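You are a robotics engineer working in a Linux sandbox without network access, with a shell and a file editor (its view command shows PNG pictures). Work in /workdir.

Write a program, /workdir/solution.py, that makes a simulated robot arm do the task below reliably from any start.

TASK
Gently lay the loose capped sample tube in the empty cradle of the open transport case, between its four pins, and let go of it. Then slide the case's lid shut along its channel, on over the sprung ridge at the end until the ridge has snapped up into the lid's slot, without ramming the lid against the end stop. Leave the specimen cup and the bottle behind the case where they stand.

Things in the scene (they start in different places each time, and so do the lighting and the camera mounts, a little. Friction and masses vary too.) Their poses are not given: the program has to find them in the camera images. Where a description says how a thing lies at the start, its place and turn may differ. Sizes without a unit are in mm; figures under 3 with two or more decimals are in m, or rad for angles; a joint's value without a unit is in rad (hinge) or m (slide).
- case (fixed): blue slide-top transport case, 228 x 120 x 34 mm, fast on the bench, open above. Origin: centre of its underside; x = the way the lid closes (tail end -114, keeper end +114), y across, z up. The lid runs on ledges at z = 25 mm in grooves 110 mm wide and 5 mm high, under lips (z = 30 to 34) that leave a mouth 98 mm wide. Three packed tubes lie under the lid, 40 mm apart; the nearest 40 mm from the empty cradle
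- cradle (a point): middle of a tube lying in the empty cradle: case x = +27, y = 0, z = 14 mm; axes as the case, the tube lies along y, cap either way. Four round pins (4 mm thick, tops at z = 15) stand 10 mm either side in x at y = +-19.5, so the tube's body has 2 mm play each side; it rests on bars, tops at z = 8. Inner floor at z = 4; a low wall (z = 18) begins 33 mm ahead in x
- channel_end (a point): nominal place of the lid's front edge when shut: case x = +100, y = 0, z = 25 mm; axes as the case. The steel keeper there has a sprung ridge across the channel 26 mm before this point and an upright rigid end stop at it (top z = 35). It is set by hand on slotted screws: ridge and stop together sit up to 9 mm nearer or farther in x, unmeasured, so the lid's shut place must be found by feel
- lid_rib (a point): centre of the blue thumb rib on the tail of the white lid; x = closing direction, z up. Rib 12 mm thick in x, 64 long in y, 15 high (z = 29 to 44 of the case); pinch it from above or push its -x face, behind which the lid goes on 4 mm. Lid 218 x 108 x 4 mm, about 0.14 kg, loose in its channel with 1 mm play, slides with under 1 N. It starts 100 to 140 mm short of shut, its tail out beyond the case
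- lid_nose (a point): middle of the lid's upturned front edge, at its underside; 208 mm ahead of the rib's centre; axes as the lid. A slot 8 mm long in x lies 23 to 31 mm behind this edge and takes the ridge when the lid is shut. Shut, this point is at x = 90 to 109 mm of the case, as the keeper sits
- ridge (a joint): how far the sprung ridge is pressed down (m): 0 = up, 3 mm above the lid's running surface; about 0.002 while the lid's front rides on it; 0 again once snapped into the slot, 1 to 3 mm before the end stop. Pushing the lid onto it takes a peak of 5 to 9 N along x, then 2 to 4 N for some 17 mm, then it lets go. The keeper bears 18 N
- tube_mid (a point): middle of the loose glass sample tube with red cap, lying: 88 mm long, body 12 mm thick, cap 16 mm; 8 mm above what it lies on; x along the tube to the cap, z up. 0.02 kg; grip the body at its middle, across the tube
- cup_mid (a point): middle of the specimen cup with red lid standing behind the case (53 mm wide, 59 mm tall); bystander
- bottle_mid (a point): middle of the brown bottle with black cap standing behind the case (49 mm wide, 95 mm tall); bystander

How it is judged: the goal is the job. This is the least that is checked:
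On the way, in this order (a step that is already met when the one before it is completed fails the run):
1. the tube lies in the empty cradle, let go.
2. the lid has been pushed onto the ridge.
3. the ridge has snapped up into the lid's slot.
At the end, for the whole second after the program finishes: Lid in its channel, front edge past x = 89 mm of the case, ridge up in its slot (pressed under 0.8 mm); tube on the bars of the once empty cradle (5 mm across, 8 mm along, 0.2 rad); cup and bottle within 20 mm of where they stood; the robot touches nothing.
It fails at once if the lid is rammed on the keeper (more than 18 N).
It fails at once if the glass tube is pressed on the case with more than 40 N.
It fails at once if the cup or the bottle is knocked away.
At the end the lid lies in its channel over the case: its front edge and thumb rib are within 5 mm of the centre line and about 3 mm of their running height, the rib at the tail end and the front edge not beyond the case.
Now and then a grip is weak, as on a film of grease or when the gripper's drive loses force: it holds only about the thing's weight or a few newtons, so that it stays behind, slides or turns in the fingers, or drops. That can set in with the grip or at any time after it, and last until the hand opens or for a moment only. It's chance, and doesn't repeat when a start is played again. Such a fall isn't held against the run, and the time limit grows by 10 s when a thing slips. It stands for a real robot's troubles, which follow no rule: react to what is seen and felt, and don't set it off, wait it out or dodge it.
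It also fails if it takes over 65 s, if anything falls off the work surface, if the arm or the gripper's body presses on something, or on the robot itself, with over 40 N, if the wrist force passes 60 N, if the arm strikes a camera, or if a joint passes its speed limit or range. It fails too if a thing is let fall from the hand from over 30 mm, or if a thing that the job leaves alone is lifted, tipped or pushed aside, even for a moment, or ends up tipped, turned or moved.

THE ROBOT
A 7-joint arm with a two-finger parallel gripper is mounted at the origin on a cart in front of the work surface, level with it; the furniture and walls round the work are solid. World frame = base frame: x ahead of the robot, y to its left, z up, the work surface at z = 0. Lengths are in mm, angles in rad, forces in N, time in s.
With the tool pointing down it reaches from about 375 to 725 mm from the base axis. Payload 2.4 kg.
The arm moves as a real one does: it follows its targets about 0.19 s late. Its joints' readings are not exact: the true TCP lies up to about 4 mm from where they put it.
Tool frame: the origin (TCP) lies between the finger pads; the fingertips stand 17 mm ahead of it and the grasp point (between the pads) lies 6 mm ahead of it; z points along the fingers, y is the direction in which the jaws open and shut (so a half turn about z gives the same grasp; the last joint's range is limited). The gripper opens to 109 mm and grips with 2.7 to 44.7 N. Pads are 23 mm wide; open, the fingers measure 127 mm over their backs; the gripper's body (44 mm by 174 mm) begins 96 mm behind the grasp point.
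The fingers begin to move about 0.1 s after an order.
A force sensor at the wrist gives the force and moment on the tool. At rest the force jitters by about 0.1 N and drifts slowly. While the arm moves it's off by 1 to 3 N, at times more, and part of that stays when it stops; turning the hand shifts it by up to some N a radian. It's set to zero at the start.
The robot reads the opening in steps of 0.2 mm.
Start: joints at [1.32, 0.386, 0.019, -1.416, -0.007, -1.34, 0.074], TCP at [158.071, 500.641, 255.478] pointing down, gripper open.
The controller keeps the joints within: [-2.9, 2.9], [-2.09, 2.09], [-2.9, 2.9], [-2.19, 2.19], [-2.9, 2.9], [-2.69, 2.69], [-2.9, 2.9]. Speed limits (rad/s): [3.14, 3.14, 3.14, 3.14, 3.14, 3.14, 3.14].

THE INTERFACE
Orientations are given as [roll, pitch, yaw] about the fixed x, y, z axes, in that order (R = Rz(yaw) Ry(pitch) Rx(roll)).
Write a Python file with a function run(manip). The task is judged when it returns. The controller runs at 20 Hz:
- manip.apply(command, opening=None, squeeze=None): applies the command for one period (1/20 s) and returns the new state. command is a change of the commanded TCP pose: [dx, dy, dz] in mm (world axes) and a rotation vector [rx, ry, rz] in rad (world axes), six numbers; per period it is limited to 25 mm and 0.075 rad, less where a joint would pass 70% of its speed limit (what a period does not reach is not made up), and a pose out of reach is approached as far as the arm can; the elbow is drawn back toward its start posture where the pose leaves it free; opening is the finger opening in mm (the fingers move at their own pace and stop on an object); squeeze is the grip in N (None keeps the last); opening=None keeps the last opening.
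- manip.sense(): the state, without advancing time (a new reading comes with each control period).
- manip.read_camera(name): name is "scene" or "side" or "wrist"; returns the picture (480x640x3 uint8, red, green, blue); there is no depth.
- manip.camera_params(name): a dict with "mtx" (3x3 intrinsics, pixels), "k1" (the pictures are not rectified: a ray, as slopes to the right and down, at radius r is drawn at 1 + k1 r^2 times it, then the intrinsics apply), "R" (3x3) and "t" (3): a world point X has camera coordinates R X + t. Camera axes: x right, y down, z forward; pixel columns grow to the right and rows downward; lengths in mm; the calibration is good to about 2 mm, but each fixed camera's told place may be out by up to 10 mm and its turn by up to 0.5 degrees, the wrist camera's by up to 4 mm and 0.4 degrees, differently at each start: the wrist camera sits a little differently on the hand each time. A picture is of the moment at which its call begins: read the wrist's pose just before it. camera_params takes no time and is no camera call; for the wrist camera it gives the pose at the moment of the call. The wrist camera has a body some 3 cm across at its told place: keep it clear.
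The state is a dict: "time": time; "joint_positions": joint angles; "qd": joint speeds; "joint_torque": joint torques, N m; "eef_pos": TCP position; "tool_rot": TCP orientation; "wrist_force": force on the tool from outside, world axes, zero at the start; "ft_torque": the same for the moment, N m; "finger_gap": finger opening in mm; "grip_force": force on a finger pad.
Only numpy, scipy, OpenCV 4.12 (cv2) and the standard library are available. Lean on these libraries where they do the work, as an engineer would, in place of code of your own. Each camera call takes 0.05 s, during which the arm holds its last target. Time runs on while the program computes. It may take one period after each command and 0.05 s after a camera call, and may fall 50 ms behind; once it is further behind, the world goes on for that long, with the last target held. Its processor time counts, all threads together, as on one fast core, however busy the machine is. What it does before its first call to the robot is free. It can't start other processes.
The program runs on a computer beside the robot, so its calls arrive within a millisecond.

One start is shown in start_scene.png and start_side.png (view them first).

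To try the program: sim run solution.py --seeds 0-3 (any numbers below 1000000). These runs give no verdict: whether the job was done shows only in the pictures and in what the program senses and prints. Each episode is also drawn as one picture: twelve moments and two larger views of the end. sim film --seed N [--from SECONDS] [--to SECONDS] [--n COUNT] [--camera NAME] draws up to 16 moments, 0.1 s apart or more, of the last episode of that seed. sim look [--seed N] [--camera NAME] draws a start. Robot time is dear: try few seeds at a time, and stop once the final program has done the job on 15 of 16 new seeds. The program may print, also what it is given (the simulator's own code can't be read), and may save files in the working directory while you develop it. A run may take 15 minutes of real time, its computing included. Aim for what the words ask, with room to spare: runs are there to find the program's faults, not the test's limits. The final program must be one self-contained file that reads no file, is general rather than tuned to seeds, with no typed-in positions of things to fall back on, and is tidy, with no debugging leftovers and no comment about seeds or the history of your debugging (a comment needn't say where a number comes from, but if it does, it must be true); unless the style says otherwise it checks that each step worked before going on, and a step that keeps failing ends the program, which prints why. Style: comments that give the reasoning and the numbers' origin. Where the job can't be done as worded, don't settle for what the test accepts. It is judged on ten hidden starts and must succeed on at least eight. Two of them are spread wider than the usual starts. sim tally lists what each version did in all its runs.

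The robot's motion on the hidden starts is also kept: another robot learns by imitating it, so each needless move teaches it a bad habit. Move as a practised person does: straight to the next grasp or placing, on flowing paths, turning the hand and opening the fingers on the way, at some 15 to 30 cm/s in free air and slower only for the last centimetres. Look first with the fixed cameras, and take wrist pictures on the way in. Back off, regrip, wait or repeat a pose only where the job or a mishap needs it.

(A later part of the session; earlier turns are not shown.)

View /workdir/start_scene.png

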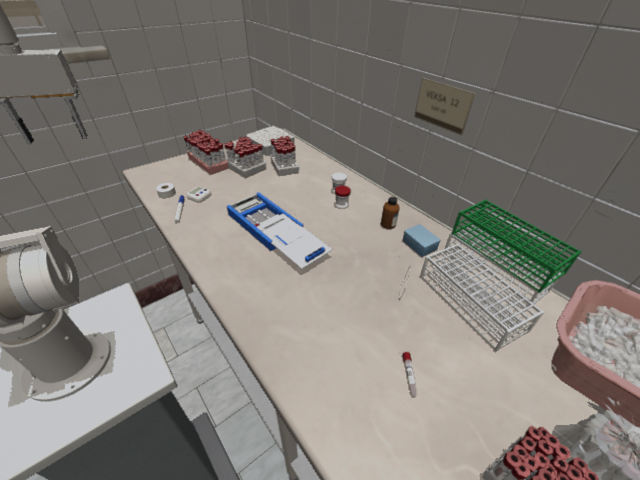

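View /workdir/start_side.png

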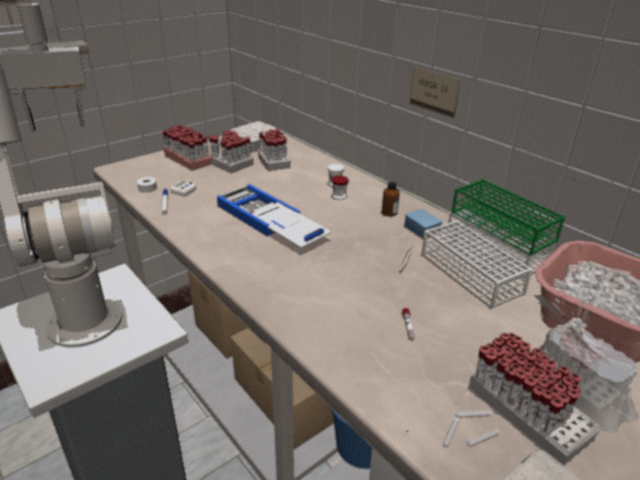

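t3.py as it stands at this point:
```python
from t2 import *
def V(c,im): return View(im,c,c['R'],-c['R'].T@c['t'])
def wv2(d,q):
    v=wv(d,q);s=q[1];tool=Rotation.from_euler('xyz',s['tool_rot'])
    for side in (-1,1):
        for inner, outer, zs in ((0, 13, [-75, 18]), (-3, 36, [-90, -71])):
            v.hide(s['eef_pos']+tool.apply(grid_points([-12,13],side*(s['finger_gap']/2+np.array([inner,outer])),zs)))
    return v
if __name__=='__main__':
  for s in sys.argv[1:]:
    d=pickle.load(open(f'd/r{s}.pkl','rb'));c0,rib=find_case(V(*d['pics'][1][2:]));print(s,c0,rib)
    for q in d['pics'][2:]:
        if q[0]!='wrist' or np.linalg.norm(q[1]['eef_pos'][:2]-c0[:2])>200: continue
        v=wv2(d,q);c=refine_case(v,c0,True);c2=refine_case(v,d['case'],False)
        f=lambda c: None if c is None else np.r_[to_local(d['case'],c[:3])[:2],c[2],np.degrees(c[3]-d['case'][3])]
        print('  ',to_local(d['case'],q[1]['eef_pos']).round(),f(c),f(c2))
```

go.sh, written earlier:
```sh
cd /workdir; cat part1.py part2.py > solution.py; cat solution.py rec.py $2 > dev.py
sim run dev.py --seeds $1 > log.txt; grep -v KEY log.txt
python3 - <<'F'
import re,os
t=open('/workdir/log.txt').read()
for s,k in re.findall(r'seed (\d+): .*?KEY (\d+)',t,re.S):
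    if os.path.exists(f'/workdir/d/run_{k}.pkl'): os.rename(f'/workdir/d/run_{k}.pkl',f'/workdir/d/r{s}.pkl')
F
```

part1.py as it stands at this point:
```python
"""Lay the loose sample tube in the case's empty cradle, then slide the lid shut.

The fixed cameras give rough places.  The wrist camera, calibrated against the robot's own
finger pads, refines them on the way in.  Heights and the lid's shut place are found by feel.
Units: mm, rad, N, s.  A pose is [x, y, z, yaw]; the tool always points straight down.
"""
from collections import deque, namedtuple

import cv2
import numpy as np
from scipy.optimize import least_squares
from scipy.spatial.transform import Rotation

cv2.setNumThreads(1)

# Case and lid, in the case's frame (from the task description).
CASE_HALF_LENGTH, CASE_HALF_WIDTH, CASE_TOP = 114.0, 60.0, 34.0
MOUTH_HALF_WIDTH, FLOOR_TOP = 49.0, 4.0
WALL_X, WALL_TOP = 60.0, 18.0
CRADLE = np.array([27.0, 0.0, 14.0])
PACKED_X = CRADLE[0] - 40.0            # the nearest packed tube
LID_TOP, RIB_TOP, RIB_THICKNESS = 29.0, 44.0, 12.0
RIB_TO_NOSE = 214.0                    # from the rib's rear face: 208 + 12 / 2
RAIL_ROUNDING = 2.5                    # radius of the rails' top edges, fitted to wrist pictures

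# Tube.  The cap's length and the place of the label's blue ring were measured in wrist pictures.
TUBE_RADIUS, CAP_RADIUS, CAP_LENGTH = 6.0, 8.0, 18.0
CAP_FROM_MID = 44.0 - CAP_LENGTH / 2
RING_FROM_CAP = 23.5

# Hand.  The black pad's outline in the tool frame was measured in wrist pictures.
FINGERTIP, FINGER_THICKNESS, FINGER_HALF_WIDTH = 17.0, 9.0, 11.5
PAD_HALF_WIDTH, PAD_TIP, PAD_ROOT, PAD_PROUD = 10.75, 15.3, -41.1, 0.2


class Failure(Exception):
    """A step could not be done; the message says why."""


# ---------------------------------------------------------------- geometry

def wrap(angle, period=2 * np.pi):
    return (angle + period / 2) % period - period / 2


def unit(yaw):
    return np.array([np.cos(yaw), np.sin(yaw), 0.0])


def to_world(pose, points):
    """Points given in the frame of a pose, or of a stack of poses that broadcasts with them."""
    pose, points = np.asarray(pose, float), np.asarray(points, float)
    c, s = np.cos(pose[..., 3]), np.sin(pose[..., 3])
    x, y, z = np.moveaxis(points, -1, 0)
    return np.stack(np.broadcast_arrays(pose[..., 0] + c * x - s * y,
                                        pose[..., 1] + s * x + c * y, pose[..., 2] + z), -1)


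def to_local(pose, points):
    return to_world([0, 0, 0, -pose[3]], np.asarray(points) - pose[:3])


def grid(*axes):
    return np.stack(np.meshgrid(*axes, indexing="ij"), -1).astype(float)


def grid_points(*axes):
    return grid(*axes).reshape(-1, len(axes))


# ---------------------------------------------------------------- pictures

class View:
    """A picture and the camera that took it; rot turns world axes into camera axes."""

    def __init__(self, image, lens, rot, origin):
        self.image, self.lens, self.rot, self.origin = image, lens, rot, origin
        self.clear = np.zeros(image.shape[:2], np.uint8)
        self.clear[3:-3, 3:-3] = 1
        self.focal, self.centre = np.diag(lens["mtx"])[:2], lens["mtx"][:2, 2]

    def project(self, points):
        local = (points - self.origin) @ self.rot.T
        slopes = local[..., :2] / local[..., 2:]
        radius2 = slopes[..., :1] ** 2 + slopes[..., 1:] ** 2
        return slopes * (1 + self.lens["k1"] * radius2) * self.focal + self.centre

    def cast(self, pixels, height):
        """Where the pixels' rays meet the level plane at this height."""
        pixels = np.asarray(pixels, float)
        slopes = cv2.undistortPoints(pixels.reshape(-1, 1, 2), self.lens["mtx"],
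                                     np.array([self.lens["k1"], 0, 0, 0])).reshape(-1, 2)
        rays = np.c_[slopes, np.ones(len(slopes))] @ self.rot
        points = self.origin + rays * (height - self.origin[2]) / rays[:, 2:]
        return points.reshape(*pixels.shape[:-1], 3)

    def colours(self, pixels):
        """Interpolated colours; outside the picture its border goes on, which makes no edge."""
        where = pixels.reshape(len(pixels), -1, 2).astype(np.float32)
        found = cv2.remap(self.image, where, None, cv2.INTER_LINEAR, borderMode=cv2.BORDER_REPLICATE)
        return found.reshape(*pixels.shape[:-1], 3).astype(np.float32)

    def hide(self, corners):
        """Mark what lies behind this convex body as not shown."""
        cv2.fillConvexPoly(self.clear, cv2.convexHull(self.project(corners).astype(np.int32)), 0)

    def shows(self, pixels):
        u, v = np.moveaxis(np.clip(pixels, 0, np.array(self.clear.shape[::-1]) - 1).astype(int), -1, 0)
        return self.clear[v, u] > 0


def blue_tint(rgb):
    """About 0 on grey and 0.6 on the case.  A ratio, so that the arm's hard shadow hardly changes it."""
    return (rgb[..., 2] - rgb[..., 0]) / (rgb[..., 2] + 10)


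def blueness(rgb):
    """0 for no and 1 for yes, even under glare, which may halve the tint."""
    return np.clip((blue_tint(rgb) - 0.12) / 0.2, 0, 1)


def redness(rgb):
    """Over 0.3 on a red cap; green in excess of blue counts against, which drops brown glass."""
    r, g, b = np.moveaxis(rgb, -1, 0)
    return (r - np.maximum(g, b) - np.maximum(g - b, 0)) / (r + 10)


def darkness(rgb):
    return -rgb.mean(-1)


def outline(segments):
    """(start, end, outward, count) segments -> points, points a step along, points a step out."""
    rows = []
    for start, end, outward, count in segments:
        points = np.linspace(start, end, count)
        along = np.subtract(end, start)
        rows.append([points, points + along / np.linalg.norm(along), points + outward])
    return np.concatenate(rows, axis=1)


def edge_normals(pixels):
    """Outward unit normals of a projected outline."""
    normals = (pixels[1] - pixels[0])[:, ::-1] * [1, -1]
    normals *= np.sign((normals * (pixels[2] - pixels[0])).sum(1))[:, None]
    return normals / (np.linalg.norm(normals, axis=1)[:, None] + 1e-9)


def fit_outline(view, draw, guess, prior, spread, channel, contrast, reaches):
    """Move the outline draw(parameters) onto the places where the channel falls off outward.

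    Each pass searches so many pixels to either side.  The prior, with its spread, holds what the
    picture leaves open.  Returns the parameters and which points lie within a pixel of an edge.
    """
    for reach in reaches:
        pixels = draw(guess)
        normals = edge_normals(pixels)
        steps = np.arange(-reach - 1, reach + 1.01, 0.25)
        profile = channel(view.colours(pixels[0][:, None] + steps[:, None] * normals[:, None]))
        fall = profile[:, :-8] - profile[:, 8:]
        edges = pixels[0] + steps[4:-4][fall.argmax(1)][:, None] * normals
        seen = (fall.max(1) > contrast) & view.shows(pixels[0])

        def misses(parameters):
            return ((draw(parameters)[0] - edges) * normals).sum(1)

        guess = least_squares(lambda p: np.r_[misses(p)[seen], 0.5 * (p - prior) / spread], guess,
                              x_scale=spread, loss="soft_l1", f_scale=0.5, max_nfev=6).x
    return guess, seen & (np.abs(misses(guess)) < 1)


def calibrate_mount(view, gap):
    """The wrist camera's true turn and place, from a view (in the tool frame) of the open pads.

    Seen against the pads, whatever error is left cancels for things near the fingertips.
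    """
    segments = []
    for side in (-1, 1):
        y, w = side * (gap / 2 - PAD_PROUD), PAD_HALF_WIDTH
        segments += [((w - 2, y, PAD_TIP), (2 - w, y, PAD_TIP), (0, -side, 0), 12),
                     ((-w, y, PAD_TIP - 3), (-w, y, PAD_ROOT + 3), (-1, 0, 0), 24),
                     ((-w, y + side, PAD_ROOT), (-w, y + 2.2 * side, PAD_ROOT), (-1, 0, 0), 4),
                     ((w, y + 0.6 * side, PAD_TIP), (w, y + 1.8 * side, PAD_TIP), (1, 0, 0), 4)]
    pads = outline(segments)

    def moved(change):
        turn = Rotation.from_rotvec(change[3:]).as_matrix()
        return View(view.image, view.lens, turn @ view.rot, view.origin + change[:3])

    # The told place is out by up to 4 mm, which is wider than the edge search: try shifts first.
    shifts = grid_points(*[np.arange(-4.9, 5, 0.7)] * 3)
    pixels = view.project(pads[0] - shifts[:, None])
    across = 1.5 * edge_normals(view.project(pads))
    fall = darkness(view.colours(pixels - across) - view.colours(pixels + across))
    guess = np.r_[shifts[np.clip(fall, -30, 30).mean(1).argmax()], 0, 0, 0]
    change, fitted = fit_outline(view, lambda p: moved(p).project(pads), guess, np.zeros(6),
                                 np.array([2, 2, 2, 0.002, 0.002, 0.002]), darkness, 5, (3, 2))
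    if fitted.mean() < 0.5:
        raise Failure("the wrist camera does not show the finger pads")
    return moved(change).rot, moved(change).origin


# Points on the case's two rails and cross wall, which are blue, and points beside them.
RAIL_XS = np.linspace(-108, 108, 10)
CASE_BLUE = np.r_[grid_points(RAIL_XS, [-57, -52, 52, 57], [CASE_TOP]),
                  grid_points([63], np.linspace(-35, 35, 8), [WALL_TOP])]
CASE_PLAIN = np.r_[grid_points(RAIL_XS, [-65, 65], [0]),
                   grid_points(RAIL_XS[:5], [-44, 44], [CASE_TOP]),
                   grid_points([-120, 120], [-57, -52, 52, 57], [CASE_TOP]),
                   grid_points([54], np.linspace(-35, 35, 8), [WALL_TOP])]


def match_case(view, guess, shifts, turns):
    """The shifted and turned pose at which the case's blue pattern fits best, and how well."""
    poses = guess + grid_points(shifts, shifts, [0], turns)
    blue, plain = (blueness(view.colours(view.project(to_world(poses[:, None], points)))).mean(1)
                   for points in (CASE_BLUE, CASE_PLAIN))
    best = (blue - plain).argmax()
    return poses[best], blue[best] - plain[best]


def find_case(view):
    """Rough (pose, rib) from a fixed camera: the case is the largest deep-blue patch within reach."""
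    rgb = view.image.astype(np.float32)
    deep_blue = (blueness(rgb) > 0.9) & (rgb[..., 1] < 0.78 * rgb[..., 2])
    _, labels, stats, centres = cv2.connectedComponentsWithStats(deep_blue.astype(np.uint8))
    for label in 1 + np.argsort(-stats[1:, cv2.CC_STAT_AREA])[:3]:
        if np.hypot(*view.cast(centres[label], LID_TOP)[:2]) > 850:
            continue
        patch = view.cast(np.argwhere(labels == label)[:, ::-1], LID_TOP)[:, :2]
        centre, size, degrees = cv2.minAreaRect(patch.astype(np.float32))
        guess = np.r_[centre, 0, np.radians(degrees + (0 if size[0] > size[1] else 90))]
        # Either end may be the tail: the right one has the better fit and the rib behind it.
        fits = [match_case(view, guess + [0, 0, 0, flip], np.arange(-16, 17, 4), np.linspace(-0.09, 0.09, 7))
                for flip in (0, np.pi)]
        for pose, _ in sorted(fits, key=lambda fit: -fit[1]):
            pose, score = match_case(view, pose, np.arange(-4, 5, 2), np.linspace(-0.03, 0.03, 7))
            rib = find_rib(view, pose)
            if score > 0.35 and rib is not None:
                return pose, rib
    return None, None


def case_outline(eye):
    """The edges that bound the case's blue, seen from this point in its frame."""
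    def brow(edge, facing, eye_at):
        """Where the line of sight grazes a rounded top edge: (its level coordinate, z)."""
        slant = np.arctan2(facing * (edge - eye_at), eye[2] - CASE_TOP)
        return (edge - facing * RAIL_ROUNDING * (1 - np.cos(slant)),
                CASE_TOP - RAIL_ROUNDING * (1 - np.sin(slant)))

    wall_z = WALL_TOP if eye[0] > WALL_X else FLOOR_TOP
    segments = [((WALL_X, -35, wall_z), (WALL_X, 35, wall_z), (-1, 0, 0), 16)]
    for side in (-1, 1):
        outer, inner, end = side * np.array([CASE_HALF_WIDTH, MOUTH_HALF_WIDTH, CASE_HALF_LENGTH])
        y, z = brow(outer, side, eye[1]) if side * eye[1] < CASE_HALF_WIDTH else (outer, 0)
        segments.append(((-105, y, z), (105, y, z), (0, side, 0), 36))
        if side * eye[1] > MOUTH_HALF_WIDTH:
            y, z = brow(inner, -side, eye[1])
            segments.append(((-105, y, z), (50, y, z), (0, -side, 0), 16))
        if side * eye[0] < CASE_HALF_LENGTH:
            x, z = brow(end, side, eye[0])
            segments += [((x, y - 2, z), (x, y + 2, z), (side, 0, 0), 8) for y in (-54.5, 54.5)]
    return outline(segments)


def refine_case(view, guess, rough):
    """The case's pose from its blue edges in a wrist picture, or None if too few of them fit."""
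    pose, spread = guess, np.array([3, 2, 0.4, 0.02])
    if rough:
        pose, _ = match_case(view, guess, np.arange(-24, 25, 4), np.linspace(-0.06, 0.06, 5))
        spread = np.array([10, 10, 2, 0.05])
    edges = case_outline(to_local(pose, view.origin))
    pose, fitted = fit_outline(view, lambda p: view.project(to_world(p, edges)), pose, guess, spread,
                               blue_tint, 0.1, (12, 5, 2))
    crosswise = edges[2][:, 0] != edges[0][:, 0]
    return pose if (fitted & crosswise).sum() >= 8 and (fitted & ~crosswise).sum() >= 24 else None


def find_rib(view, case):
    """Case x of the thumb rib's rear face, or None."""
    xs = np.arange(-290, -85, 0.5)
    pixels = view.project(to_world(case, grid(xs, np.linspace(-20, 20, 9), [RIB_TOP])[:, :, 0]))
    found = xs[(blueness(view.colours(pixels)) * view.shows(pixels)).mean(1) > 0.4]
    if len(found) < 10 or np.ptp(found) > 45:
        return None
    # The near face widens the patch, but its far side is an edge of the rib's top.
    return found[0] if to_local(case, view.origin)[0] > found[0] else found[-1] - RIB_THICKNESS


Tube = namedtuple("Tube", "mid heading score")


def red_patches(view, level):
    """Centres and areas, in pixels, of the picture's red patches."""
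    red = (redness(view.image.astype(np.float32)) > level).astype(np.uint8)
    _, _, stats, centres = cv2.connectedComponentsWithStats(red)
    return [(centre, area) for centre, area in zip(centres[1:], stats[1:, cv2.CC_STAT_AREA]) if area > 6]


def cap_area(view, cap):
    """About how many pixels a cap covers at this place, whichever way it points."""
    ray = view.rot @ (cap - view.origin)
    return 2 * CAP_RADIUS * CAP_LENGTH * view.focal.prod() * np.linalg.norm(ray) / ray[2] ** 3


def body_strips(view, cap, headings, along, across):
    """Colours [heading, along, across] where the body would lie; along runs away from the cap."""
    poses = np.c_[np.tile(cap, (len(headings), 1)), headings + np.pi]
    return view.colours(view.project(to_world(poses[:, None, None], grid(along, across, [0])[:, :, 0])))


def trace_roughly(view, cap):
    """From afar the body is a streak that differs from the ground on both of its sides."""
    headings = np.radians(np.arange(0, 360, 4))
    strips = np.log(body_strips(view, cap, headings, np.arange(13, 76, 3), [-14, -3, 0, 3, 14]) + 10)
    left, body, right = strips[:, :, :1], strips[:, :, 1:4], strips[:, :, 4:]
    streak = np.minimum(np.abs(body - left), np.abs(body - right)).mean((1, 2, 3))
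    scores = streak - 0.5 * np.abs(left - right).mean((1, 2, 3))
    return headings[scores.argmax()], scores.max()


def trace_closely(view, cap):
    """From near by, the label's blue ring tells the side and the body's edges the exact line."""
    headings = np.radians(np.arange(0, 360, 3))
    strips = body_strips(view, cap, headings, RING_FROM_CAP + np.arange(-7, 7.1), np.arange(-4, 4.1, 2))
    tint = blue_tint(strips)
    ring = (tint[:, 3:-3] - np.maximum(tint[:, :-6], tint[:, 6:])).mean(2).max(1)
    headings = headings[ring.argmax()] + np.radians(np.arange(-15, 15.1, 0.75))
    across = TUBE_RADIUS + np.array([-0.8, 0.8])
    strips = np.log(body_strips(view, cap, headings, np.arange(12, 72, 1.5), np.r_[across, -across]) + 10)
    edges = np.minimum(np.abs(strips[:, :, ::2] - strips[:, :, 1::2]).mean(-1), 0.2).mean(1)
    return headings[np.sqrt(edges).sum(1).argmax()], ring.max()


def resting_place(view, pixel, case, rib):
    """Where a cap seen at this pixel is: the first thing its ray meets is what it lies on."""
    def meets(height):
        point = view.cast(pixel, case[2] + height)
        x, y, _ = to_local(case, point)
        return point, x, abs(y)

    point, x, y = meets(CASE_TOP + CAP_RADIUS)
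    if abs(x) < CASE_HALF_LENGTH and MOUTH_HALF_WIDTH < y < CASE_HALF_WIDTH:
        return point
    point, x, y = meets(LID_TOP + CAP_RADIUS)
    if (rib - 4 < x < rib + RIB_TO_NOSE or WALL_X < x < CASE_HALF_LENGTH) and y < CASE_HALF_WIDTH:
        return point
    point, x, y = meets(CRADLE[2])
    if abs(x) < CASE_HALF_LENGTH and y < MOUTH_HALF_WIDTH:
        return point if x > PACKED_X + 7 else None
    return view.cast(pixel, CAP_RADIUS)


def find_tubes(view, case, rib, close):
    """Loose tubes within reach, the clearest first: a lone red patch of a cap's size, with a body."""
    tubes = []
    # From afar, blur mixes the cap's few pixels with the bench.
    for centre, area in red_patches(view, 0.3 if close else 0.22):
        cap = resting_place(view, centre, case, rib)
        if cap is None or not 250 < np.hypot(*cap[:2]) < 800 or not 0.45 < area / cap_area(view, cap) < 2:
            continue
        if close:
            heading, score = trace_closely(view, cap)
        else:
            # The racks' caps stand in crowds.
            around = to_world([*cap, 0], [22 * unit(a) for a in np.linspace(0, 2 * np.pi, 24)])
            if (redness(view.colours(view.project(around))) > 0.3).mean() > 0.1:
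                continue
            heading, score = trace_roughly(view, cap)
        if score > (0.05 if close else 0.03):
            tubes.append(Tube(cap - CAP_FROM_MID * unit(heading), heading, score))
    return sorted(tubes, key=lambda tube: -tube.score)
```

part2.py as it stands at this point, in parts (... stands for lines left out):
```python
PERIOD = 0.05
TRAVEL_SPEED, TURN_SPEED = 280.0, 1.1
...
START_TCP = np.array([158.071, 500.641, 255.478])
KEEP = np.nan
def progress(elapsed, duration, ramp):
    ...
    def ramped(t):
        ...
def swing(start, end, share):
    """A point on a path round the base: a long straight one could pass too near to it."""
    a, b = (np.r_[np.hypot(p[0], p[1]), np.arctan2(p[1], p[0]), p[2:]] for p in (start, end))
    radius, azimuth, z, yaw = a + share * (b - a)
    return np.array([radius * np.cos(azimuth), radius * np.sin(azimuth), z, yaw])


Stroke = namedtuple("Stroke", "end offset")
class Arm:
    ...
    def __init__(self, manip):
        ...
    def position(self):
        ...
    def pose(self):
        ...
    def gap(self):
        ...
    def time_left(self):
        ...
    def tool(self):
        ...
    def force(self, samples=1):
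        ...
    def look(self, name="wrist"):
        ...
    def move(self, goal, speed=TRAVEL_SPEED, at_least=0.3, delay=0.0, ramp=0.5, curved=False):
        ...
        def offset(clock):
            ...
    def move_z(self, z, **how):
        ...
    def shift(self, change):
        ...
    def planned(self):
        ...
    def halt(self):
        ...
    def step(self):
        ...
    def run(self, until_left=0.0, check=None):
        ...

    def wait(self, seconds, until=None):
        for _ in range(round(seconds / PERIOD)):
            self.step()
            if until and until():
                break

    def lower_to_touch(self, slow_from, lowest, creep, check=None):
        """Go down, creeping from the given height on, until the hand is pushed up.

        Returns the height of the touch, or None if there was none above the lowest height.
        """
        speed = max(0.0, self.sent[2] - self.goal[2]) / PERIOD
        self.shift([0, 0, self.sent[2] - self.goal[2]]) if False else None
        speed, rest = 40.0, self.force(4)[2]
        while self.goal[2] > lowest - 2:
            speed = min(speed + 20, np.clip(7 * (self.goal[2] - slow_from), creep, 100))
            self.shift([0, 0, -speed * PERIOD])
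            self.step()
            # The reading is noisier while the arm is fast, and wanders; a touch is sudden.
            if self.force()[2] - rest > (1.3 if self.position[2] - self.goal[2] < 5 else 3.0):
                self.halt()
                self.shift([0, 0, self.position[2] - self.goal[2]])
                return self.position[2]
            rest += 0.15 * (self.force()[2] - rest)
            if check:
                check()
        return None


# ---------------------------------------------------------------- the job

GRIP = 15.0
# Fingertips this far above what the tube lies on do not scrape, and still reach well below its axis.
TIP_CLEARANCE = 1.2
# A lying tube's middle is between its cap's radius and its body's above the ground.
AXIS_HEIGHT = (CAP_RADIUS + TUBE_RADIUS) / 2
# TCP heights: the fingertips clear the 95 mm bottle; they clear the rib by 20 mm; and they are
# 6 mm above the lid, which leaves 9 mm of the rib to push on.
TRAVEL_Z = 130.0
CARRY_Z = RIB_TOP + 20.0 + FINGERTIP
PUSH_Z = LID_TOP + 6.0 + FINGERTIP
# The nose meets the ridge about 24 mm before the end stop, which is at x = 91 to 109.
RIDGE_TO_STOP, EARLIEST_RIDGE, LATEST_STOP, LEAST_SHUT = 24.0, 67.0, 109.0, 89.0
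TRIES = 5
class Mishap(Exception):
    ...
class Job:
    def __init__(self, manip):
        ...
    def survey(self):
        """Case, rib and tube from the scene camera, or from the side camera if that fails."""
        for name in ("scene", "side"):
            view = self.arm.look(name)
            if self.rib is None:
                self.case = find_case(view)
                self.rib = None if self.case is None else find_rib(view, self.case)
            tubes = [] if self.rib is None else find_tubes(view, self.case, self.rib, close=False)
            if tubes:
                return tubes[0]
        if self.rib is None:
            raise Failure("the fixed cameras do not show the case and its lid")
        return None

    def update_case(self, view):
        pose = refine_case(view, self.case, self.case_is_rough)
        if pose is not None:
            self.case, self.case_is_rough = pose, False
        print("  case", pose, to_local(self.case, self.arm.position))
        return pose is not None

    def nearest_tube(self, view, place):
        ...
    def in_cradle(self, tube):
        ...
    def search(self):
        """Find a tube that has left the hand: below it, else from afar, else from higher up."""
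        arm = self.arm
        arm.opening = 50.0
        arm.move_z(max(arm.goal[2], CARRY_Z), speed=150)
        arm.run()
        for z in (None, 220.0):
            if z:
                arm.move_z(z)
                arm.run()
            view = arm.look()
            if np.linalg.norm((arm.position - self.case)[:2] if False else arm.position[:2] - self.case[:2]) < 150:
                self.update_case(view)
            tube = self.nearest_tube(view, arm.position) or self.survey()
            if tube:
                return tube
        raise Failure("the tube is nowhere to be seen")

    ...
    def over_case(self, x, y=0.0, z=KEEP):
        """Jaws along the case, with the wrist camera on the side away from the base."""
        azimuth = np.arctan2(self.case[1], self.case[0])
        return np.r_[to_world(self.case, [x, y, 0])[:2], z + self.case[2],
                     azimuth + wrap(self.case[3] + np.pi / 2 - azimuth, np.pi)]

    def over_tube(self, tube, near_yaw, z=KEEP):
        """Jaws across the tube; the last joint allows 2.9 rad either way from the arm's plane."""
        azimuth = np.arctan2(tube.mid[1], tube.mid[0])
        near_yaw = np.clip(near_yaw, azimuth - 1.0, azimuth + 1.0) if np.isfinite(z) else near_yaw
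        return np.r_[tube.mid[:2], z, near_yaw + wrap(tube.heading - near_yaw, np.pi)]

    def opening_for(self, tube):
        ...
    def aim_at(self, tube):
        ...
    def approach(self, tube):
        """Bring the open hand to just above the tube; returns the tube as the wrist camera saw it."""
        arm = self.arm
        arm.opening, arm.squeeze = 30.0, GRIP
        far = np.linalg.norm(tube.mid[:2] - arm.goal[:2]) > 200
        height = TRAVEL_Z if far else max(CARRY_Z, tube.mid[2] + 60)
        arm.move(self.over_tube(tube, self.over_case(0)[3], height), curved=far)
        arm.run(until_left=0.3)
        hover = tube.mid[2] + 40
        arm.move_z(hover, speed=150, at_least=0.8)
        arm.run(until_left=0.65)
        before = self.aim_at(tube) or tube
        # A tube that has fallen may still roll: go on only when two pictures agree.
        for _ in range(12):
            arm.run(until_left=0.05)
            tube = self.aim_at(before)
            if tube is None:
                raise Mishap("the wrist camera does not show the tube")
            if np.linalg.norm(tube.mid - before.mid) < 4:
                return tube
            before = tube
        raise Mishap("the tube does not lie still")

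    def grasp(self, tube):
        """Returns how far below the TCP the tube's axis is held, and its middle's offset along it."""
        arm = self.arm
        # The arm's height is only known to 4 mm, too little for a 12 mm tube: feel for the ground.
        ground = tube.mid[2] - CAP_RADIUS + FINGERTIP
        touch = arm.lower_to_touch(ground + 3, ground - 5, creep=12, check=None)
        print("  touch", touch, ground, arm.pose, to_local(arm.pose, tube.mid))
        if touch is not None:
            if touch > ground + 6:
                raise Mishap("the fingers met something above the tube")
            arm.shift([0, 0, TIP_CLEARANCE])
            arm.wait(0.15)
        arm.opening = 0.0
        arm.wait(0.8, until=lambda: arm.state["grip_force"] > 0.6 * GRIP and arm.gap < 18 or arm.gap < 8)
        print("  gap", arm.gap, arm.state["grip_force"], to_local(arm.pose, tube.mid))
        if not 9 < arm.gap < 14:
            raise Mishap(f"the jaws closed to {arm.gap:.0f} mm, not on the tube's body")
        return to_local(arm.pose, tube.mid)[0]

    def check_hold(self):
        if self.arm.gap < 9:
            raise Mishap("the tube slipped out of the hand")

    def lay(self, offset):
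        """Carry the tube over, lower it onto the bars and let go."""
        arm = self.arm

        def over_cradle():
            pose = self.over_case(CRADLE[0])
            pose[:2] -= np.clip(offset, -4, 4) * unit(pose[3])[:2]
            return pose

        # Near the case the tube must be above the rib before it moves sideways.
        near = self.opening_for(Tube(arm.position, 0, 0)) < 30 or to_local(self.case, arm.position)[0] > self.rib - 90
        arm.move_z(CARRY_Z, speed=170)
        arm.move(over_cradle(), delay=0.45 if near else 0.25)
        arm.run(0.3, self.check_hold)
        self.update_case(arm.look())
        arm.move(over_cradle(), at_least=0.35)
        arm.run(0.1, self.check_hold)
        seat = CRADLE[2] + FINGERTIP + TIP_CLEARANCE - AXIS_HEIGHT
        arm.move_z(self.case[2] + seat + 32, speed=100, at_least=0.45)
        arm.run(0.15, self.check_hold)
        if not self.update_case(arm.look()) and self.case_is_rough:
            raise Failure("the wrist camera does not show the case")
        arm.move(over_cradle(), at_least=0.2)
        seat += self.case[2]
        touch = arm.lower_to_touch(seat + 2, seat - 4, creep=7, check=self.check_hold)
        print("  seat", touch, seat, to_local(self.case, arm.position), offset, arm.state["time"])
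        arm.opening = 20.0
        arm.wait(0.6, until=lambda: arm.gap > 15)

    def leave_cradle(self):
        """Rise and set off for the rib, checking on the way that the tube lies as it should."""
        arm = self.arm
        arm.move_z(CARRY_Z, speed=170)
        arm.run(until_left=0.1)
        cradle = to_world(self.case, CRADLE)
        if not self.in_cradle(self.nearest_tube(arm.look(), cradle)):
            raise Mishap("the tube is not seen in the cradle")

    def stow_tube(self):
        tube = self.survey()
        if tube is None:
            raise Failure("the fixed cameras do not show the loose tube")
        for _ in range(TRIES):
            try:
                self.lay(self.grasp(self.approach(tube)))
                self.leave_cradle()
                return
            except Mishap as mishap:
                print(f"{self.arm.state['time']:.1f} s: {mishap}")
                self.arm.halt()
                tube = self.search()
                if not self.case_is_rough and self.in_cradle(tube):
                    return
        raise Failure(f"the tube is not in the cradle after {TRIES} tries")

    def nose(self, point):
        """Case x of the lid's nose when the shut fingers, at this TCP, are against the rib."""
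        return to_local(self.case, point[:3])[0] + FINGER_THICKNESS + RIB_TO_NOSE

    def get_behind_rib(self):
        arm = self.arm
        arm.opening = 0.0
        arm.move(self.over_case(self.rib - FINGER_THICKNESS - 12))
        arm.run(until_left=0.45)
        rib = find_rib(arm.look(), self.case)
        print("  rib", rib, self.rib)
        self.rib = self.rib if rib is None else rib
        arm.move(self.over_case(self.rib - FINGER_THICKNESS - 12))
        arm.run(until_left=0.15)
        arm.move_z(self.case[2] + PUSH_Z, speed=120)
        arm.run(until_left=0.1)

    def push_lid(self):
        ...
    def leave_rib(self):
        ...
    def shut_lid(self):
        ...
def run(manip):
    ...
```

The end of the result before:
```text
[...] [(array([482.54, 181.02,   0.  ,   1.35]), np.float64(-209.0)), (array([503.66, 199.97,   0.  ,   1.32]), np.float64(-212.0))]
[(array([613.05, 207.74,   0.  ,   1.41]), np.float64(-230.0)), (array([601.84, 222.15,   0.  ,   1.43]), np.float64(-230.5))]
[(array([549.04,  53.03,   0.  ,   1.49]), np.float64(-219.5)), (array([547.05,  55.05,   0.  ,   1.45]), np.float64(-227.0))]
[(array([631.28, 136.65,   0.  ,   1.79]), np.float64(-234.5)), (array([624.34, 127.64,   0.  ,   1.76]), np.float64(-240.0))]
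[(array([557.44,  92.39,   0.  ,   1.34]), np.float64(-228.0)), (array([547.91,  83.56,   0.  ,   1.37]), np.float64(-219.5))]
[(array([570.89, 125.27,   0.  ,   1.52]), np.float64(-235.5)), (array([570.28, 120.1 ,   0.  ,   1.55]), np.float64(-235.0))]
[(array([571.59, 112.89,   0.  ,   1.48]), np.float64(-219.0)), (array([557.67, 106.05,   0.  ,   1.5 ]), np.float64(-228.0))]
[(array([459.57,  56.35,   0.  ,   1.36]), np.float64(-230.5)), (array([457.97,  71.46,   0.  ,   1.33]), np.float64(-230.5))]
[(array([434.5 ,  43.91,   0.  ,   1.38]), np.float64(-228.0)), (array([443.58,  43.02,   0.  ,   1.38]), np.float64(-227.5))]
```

```bash
cd /workdir; python3 - <<'E'
s=open('part1.py').read()
a=s.index("        def misses(parameters):");b=s.index("def calibrate_mount")
s=s[:a]+'''        def misses(parameters):
            return ((draw(parameters)[0] - edges) * normals).sum(1)

        # Within a pass the misses are as good as linear in the parameters, which keeps the fit quick.
        slopes = np.r_[approx_fprime(guess, misses, 1e-3 * spread)[seen] * spread, 0.5 * np.eye(len(guess))]
        now = np.r_[misses(guess)[seen], 0.5 * (guess - prior) / spread]
        guess = guess + spread * least_squares(lambda step: now + slopes @ step, np.zeros(len(guess)),
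                                               lambda step: slopes.copy(), loss="soft_l1", f_scale=0.5,
                                               ftol=1e-4, max_nfev=30).x
    return guess, seen & (np.abs(misses(guess)) < 1)


'''+s[b:]
s=s.replace("import least_squares","import approx_fprime, least_squares")
open('part1.py','w').write(s)

s=open('part2.py').read()
a=s.index("    def lower_to_touch(");b=s.index("# ---------------------------------------------------------------- the job")
s=s[:a]+'''    def lower(self, z, check=None):
        """Go down to z, slower the nearer, but stop at a touch.  Returns whether there was one."""
        speed, rest = 0.0, self.force(4)[2]
        for _ in range(round(3 / PERIOD)):
            left = self.goal[2] - z
            if left < 0.01 and self.position[2] < z + 0.7:
                break
            speed = min(speed + 30, 8 + 4.5 * left, 110)
            self.shift([0, 0, -min(speed * PERIOD, left)])
            self.step()
            # The reading is noisier while the arm is fast, and wanders; a touch is sudden.
            if self.force()[2] - rest > (1.5 if self.position[2] - self.sent[2] < 5 else 3.0):
                self.halt()
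                self.shift([0, 0, self.position[2] - self.goal[2]])
                return True
            rest += 0.15 * (self.force()[2] - rest)
            if check:
                check()
        return False


'''+s[b:]
s=s.replace("GRIP = 15.0","GRIP = 12.0").replace("TIP_CLEARANCE = 1.2","TIP_CLEARANCE = 1.5")
s=s.replace('''                self.case = find_case(view)
                self.rib = None if self.case is None else find_rib(view, self.case)
''','''                self.case, self.rib = find_case(view)
''')
s=s.replace('''        pose = refine_case(view, self.case, self.case_is_rough)
''','''        pose = None if self.case_is_rough else refine_case(view, self.case, rough=False)
        if pose is None:
            pose = refine_case(view, self.case, rough=True)
''')
s=s.replace('''            if np.linalg.norm((arm.position - self.case)[:2] if False else arm.position[:2] - self.case[:2]) < 150:
''','''            if np.linalg.norm(arm.position[:2] - self.case[:2]) < 120:
''')
s=s.replace('''curved=far)
        arm.run(until_left=0.3)
''','''curved=far)
        # The way leads over the case.  A picture of it also tells at what height the arm's
        # readings put the bench, which they may miss by 4 mm: too much for a 12 mm tube.
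        side = np.sign(azimuth(arm.position) - azimuth(self.case))
        while self.case_is_rough and far and arm.time_left > 0.5:
            arm.step()
            if np.sign(azimuth(arm.position) - azimuth(self.case)) != side:
                self.update_case(arm.look())
                break
        arm.run(until_left=0.3)
''')
s=s.replace("azimuth = np.arctan2(self.case[1], self.case[0])","bearing = azimuth(self.case)").replace("azimuth + wrap(self.case[3] + np.pi / 2 - azimuth, np.pi)","bearing + wrap(self.case[3] + np.pi / 2 - bearing, np.pi)")
s=s.replace('''        azimuth = np.arctan2(tube.mid[1], tube.mid[0])
        near_yaw = np.clip(near_yaw, azimuth - 1.0, azimuth + 1.0) if np.isfinite(z) else near_yaw
''','''        if np.isfinite(z):
            near_yaw = np.clip(near_yaw, azimuth(tube.mid) - 1.0, azimuth(tube.mid) + 1.0)
''').replace("np.arctan2(p[1], p[0]), p[2:]","azimuth(p), p[2:]")
a=s.index("    def grasp(");b=s.index("    def stow_tube(")
s=s[:a]+'''    def grasp(self, tube):
        """Grip the body's middle; returns where the middle then is from the TCP (along, up)."""
        arm = self.arm
        height = tube.mid[2] - AXIS_HEIGHT + TIP_CLEARANCE + FINGERTIP
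        if arm.lower(height):
            print("  touched", arm.position[2], height)
            if arm.position[2] > height + 4:
                raise Mishap("the fingers met something above the tube")
            # Joint friction swallows the first 2 mm or so of a move back.
            arm.shift([0, 0, TIP_CLEARANCE + 2])
            arm.wait(0.2)
        arm.opening = 0.0
        arm.wait(0.8, until=lambda: arm.state["grip_force"] > 0.6 * GRIP and arm.gap < 18 or arm.gap < 8)
        print("  gap", arm.gap, arm.state["grip_force"], to_local(arm.pose, tube.mid), arm.state["time"])
        if not 9 < arm.gap < 14:
            raise Mishap(f"the jaws closed to {arm.gap:.0f} mm, not on the tube's body")
        return to_local(arm.pose, tube.mid)[[0, 2]]

    def check_hold(self):
        if self.arm.gap < 9:
            raise Mishap("the tube slipped out of the hand")

    def lay(self, held):
        """Carry the tube over, lower it onto the bars and let go."""
        arm = self.arm

        def over_cradle():
            pose = self.over_case(CRADLE[0])
            pose[:2] -= np.clip(held[0], -4, 4) * unit(pose[3])[:2]
            return pose

        # Near the case the tube must be above the rib before it moves sideways.
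        near = to_local(self.case, arm.position)[0] > self.rib - 90
        arm.move_z(CARRY_Z, speed=170)
        arm.move(over_cradle(), delay=0.45 if near else 0.25)
        if self.case_is_rough:
            arm.run(0.3, self.check_hold)
            self.update_case(arm.look())
            arm.move(over_cradle(), at_least=0.35)
        arm.run(0.15, self.check_hold)
        # The last picture is taken from above the rails, when the hand has all but stopped sideways.
        arm.move_z(self.case[2] + CASE_TOP + FINGERTIP + 8, speed=100, at_least=0.55)
        arm.run(0.15, self.check_hold)
        if not self.update_case(arm.look()):
            raise Mishap("the wrist camera does not show the case")
        arm.move(over_cradle(), at_least=0.2)
        # The tube lay on its cap and so is held slightly tilted: one bar comes 0.5 mm early.
        seat = self.case[2] + CRADLE[2] - held[1] + 0.5
        touched = arm.lower(seat, self.check_hold)
        print("  seat", touched, arm.position[2] - seat, to_local(self.case, arm.position), held, arm.state["time"])
        arm.opening = 20.0
        arm.wait(0.6, until=lambda: arm.gap > 14)

    def leave_cradle(self):
        """Rise and set off for the rib, checking on the way that the tube lies as it should."""
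        arm = self.arm
        arm.move_z(CARRY_Z, speed=170)
        arm.run(until_left=0.15)
        arm.move(self.behind_rib())
        # The fingers may hide the cap at first, but not once the hand is 60 mm on.
        for wait in (0.2, 0.25):
            arm.wait(wait)
            if self.in_cradle(self.nearest_tube(arm.look(), to_world(self.case, CRADLE))):
                return
        raise Mishap("the tube is not seen in the cradle")

'''+s[b:]
s=s.replace('''    def get_behind_rib(self):
        arm = self.arm
        arm.opening = 0.0
        arm.move(self.over_case(self.rib - FINGER_THICKNESS - 12))
''','''    def behind_rib(self):
        return self.over_case(self.rib - FINGER_THICKNESS - 12)

    def get_behind_rib(self):
        arm = self.arm
        arm.opening = 0.0
        arm.move(self.behind_rib())
''').replace("arm.move(self.over_case(self.rib - FINGER_THICKNESS - 12))","arm.move(self.behind_rib())")
s=s.replace("hover = tube.mid[2] + 40\n        arm.move_z(hover, speed","arm.move_z(tube.mid[2] + 42, speed").replace("arm.run(until_left=0.05)\n            tube = self.aim_at(before)","arm.run(until_left=0.15)\n            tube = self.aim_at(before)")
open('part2.py','w').write(s)
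s=open('part1.py').read()
s=s.replace("def unit(yaw)","def azimuth(point):\n    return np.arctan2(point[1], point[0])\n\n\ndef unit(yaw)")
s=s.replace("RING_FROM_CAP = 23.5\n","RING_FROM_CAP = 23.5\nAXIS_HEIGHT = (CAP_RADIUS + TUBE_RADIUS) / 2    # of its middle, when it lies on its cap and its tail\n")
s=s.replace("return view.cast(pixel, CAP_RADIUS)","return view.cast(pixel, case[2] + CAP_RADIUS)")
s=s.replace("Tube(cap - CAP_FROM_MID * unit(heading), heading, score)","Tube(cap - CAP_FROM_MID * unit(heading) - [0, 0, CAP_RADIUS - AXIS_HEIGHT], heading, score)")
s=s.replace("point, x, y = meets(CRADLE[2])","point, x, y = meets(CRADLE[2] + 1)")
open('part1.py','w').write(s)
s=open('part2.py').read()
s=s.replace("# A lying tube's middle is between its cap's radius and its body's above the ground.\nAXIS_HEIGHT = (CAP_RADIUS + TUBE_RADIUS) / 2\n","")
open('part2.py','w').write(s)
E
python3 t3.py 0 2 4 | grep -v 'None None'; bash go.sh 5-10
```

```text
0 [503.44  53.06   0.     1.34] -233.5
   [-96. -46.  83.] [-0.59  1.27 -0.75 -0.05] [-0.59  1.29 -0.78 -0.05]
   [28.  1. 61.] [-0.08 -0.04 -1.34 -0.03] [-0.05 -0.02 -1.43 -0.03]
   [27. -0. 26.] [ 0.27 -0.15 -1.64  0.03] [ 0.31 -0.14 -1.87  0.05]
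   [27. -0. 58.] [-0.15 -0.13 -1.09 -0.02] [-0.09 -0.13 -1.26 -0.  ]
   [-105.   -1.   88.] [ 0.79  1.48 -1.17 -0.03] [ 0.81  1.5  -1.23 -0.02]
   [-105.   -1.   92.] [ 0.72  1.54 -1.32 -0.01] [ 0.72  1.55 -1.35 -0.01]
2 [512.83  11.83   0.     1.39] -231.5
   [-36.  -1.  83.] [-3.13  0.03 -1.81  0.08] [-3.13  0.04 -1.8   0.08]
   [27. -2. 69.] [-4.8  -0.96 -1.8  -0.05] [-4.81 -0.95 -1.79 -0.05]
   [27. -1. 67.] [-4.79 -1.03 -0.74 -0.09] [-4.76 -1.02 -0.87 -0.08]
   [27. -0. 82.] [-5.   -1.02 -0.95 -0.1 ] [-4.98 -1.02 -1.01 -0.1 ]
   [27. -0. 82.] [-5.01 -0.99 -1.09 -0.1 ] [-4.99 -0.98 -1.12 -0.1 ]
   [21. -1. 59.] [-4.68 -0.94 -1.5  -0.05] [-4.67 -0.94 -1.59 -0.04]
   [22.  0. 44.] [-4.43 -0.99 -1.17 -0.08] [-4.44 -0.97 -1.14 -0.09]
   [29. -1. 70.] [-4.75 -0.89 -2.15 -0.03] [-4.79 -0.9  -2.01 -0.04]
   [27.  0. 69.] [-4.86 -1.02 -0.66 -0.07] [-4.82 -1.   -0.85 -0.07]
4 [544.92  71.49   0.     1.41] -222.0
   [-34.  -6.  83.] [ 0.04  0.47 -1.62 -0.42] [ 0.06  0.47 -1.62 -0.42]
   [32. -3. 69.] [ 0.1  -0.15 -1.82 -0.41] [ 0.1  -0.15 -1.77 -0.4 ]
   [27. -2. 72.] [ 0.01 -0.   -1.41 -0.46] [ 0.05  0.   -1.55 -0.46]
seed 5: ran (1.45 s)
  peaks (forces smoothed over 0.04 s; joint_speed as a share of its limit): {'wrist_N': 0.01, 'joint_speed': 0.0}
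  printed:
    Traceback (most recent call last):
      File "/workdir/dev.py", line 878, in run
        try: _run(r)
             ~~~~^^^
      File "/workdir/dev.py", line 852, in run
        job.stow_tube()
        ~~~~~~~~~~~~~^^
      File "/workdir/dev.py", line 756, in stow_tube
        self.lay(self.grasp(self.approach(tube)))
                            ~~~~~~~~~~~~~^^^^^^
      File "/workdir/dev.py", line 665, in approach
        arm.step()
        ~~~~~~~~^^
      File "/workdir/dev.py", line 500, in step
        change = self.planned() - self.sent
                 ~~~~~~~~~~~~^^
      File "/workdir/dev.py", line 490, in planned
        return sum((stroke.offset(self.clock) for stroke in self.strokes), self.anchor)
      File "/workdir/dev.py", line 490, in <genexpr>
        return sum((stroke.offset(self.clock) for stroke in self.strokes), self.anchor)
                    ~~~~~~~~~~~~~^^^^^^^^^^^^
      File "/workdir/dev.py", line 477, in offset
        return swing(start, end, share) - start if curved else share * (end - start)
               ~~~~~^^^^^^^^^^^^^^^^^^^
      File "/workdir/dev.py", line 405, in swing
        a, b = (np.r_[np.hypot(p[0], p[1]), azimuth(p), p[2:]] for p in (start, end))
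        ^^^^
      File "/workdir/dev.py", line 405, in <genexpr>
        a, b = (np.r_[np.hypot(p[0], p[1]), azimuth(p), p[2:]] for p in (start, end))
                                            ^^^^^^^
    NameError: cannot access free variable 'azimuth' where it is not associated with a value in enclosing scope
    
    END t=0.10
seed 6: ran (1.45 s)
  peaks (forces smoothed over 0.04 s; joint_speed as a share of its limit): {'wrist_N': 0.01, 'joint_speed': 0.0}
  printed:
    Traceback (most recent call last):
      File "/workdir/dev.py", line 878, in run
        try: _run(r)
             ~~~~^^^
      File "/workdir/dev.py", line 852, in run
        job.stow_tube()
        ~~~~~~~~~~~~~^^
      File "/workdir/dev.py", line 756, in stow_tube
        self.lay(self.grasp(self.approach(tube)))
                            ~~~~~~~~~~~~~^^^^^^
      File "/workdir/dev.py", line 665, in approach
        arm.step()
        ~~~~~~~~^^
      File "/workdir/dev.py", line 500, in step
        change = self.planned() - self.sent
                 ~~~~~~~~~~~~^^
      File "/workdir/dev.py", line 490, in planned
        return sum((stroke.offset(self.clock) for stroke in self.strokes), self.anchor)
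      File "/workdir/dev.py", line 490, in <genexpr>
        return sum((stroke.offset(self.clock) for stroke in self.strokes), self.anchor)
                    ~~~~~~~~~~~~~^^^^^^^^^^^^
      File "/workdir/dev.py", line 477, in offset
        return swing(start, end, share) - start if curved else share * (end - start)
               ~~~~~^^^^^^^^^^^^^^^^^^^
      File "/workdir/dev.py", line 405, in swing
        a, b = (np.r_[np.hypot(p[0], p[1]), azimuth(p), p[2:]] for p in (start, end))
        ^^^^
      File "/workdir/dev.py", line 405, in <genexpr>
        a, b = (np.r_[np.hypot(p[0], p[1]), azimuth(p), p[2:]] for p in (start, end))
                                            ^^^^^^^
    NameError: cannot access free variable 'azimuth' where it is not associated with a value in enclosing scope
    
    END t=0.10
seed 7: ran (1.45 s)
  peaks (forces smoothed over 0.04 s; joint_speed as a share of its limit): {'wrist_N': 0.01, 'joint_speed': 0.0}
  printed:
    Traceback (most recent call last):
      File "/workdir/dev.py", line 878, in run
        try: _run(r)
             ~~~~^^^
      File "/workdir/dev.py", line 852, in run
        job.stow_tube()
        ~~~~~~~~~~~~~^^
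      File "/workdir/dev.py", line 756, in stow_tube
        self.lay(self.grasp(self.approach(tube)))
                            ~~~~~~~~~~~~~^^^^^^
      File "/workdir/dev.py", line 665, in approach
        arm.step()
        ~~~~~~~~^^
      File "/workdir/dev.py", line 500, in step
        change = self.planned() - self.sent
                 ~~~~~~~~~~~~^^
      File "/workdir/dev.py", line 490, in planned
        return sum((stroke.offset(self.clock) for stroke in self.strokes), self.anchor)
      File "/workdir/dev.py", line 490, in <genexpr>
        return sum((stroke.offset(self.clock) for stroke in self.strokes), self.anchor)
                    ~~~~~~~~~~~~~^^^^^^^^^^^^
      File "/workdir/dev.py", line 477, in offset
        return swing(start, end, share) - start if curved else share * (end - start)
               ~~~~~^^^^^^^^^^^^^^^^^^^
      File "/workdir/dev.py", line 405, in swing
        a, b = (np.r_[np.hypot(p[0], p[1]), azimuth(p), p[2:]] for p in (start, end))
        ^^^^
      File "/workdir/dev.py", line 405, in <genexpr>
        a, b = (np.r_[np.hypot(p[0], p[1]), azimuth(p), p[2:]] for p in (start, end))
                                            ^^^^^^^
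    NameError: cannot access free variable 'azimuth' where it is not associated with a value in enclosing scope
    
    END t=0.10
seed 8: ran (1.45 s)
  peaks (forces smoothed over 0.04 s; joint_speed as a share of its limit): {'wrist_N': 0.01, 'joint_speed': 0.0}
  printed:
    Traceback (most recent call last):
      File "/workdir/dev.py", line 878, in run
        try: _run(r)
             ~~~~^^^
      File "/workdir/dev.py", line 852, in run
        job.stow_tube()
        ~~~~~~~~~~~~~^^
      File "/workdir/dev.py", line 756, in stow_tube
        self.lay(self.grasp(self.approach(tube)))
                            ~~~~~~~~~~~~~^^^^^^
      File "/workdir/dev.py", line 665, in approach
        arm.step()
        ~~~~~~~~^^
      File "/workdir/dev.py", line 500, in step
        change = self.planned() - self.sent
                 ~~~~~~~~~~~~^^
      File "/workdir/dev.py", line 490, in planned
        return sum((stroke.offset(self.clock) for stroke in self.strokes), self.anchor)
      File "/workdir/dev.py", line 490, in <genexpr>
        return sum((stroke.offset(self.clock) for stroke in self.strokes), self.anchor)
                    ~~~~~~~~~~~~~^^^^^^^^^^^^
      File "/workdir/dev.py", line 477, in offset
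        return swing(start, end, share) - start if curved else share * (end - start)
               ~~~~~^^^^^^^^^^^^^^^^^^^
      File "/workdir/dev.py", line 405, in swing
        a, b = (np.r_[np.hypot(p[0], p[1]), azimuth(p), p[2:]] for p in (start, end))
        ^^^^
      File "/workdir/dev.py", line 405, in <genexpr>
        a, b = (np.r_[np.hypot(p[0], p[1]), azimuth(p), p[2:]] for p in (start, end))
                                            ^^^^^^^
    NameError: cannot access free variable 'azimuth' where it is not associated with a value in enclosing scope
    
    END t=0.10
seed 9: ran (1.45 s)
  peaks (forces smoothed over 0.04 s; joint_speed as a share of its limit): {'wrist_N': 0.01, 'joint_speed': 0.0}
  printed:
    Traceback (most recent call last):
      File "/workdir/dev.py", line 878, in run
        try: _run(r)
             ~~~~^^^
      File "/workdir/dev.py", line 852, in run
        job.stow_tube()
        ~~~~~~~~~~~~~^^
      File "/workdir/dev.py", line 756, in stow_tube
        self.lay(self.grasp(self.approach(tube)))
                            ~~~~~~~~~~~~~^^^^^^
      File "/workdir/dev.py", line 665, in approach
        arm.step()
        ~~~~~~~~^^
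      File "/workdir/dev.py", line 500, in step
        change = self.planned() - self.sent
                 ~~~~~~~~~~~~^^
      File "/workdir/dev.py", line 490, in planned
        return sum((stroke.offset(self.clock) for stroke in self.strokes), self.anchor)
      File "/workdir/dev.py", line 490, in <genexpr>
        return sum((stroke.offset(self.clock) for stroke in self.strokes), self.anchor)
                    ~~~~~~~~~~~~~^^^^^^^^^^^^
      File "/workdir/dev.py", line 477, in offset
        return swing(start, end, share) - start if curved else share * (end - start)
               ~~~~~^^^^^^^^^^^^^^^^^^^
      File "/workdir/dev.py", line 405, in swing
        a, b = (np.r_[np.hypot(p[0], p[1]), azimuth(p), p[2:]] for p in (start, end))
        ^^^^
      File "/workdir/dev.py", line 405, in <genexpr>
        a, b = (np.r_[np.hypot(p[0], p[1]), azimuth(p), p[2:]] for p in (start, end))
                                            ^^^^^^^
    NameError: cannot access free variable 'azimuth' where it is not associated with a value in enclosing scope
    
    END t=0.10
seed 10: ran (1.45 s)
  peaks (forces smoothed over 0.04 s; joint_speed as a share of its limit): {'wrist_N': 0.01, 'joint_speed': 0.0}
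  printed:
    Traceback (most recent call last):
      File "/workdir/dev.py", line 878, in run
        try: _run(r)
             ~~~~^^^
      File "/workdir/dev.py", line 852, in run
        job.stow_tube()
        ~~~~~~~~~~~~~^^
      File "/workdir/dev.py", line 756, in stow_tube
        self.lay(self.grasp(self.approach(tube)))
                            ~~~~~~~~~~~~~^^^^^^
      File "/workdir/dev.py", line 665, in approach
        arm.step()
        ~~~~~~~~^^
      File "/workdir/dev.py", line 500, in step
        change = self.planned() - self.sent
                 ~~~~~~~~~~~~^^
      File "/workdir/dev.py", line 490, in planned
        return sum((stroke.offset(self.clock) for stroke in self.strokes), self.anchor)
      File "/workdir/dev.py", line 490, in <genexpr>
        return sum((stroke.offset(self.clock) for stroke in self.strokes), self.anchor)
                    ~~~~~~~~~~~~~^^^^^^^^^^^^
      File "/workdir/dev.py", line 477, in offset
        return swing(start, end, share) - start if curved else share * (end - start)
               ~~~~~^^^^^^^^^^^^^^^^^^^
      File "/workdir/dev.py", line 405, in swing
        a, b = (np.r_[np.hypot(p[0], p[1]), azimuth(p), p[2:]] for p in (start, end))
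        ^^^^
      File "/workdir/dev.py", line 405, in <genexpr>
        a, b = (np.r_[np.hypot(p[0], p[1]), azimuth(p), p[2:]] for p in (start, end))
                                            ^^^^^^^
    NameError: cannot access free variable 'azimuth' where it is not associated with a value in enclosing scope
    
    END t=0.10
6 run
```

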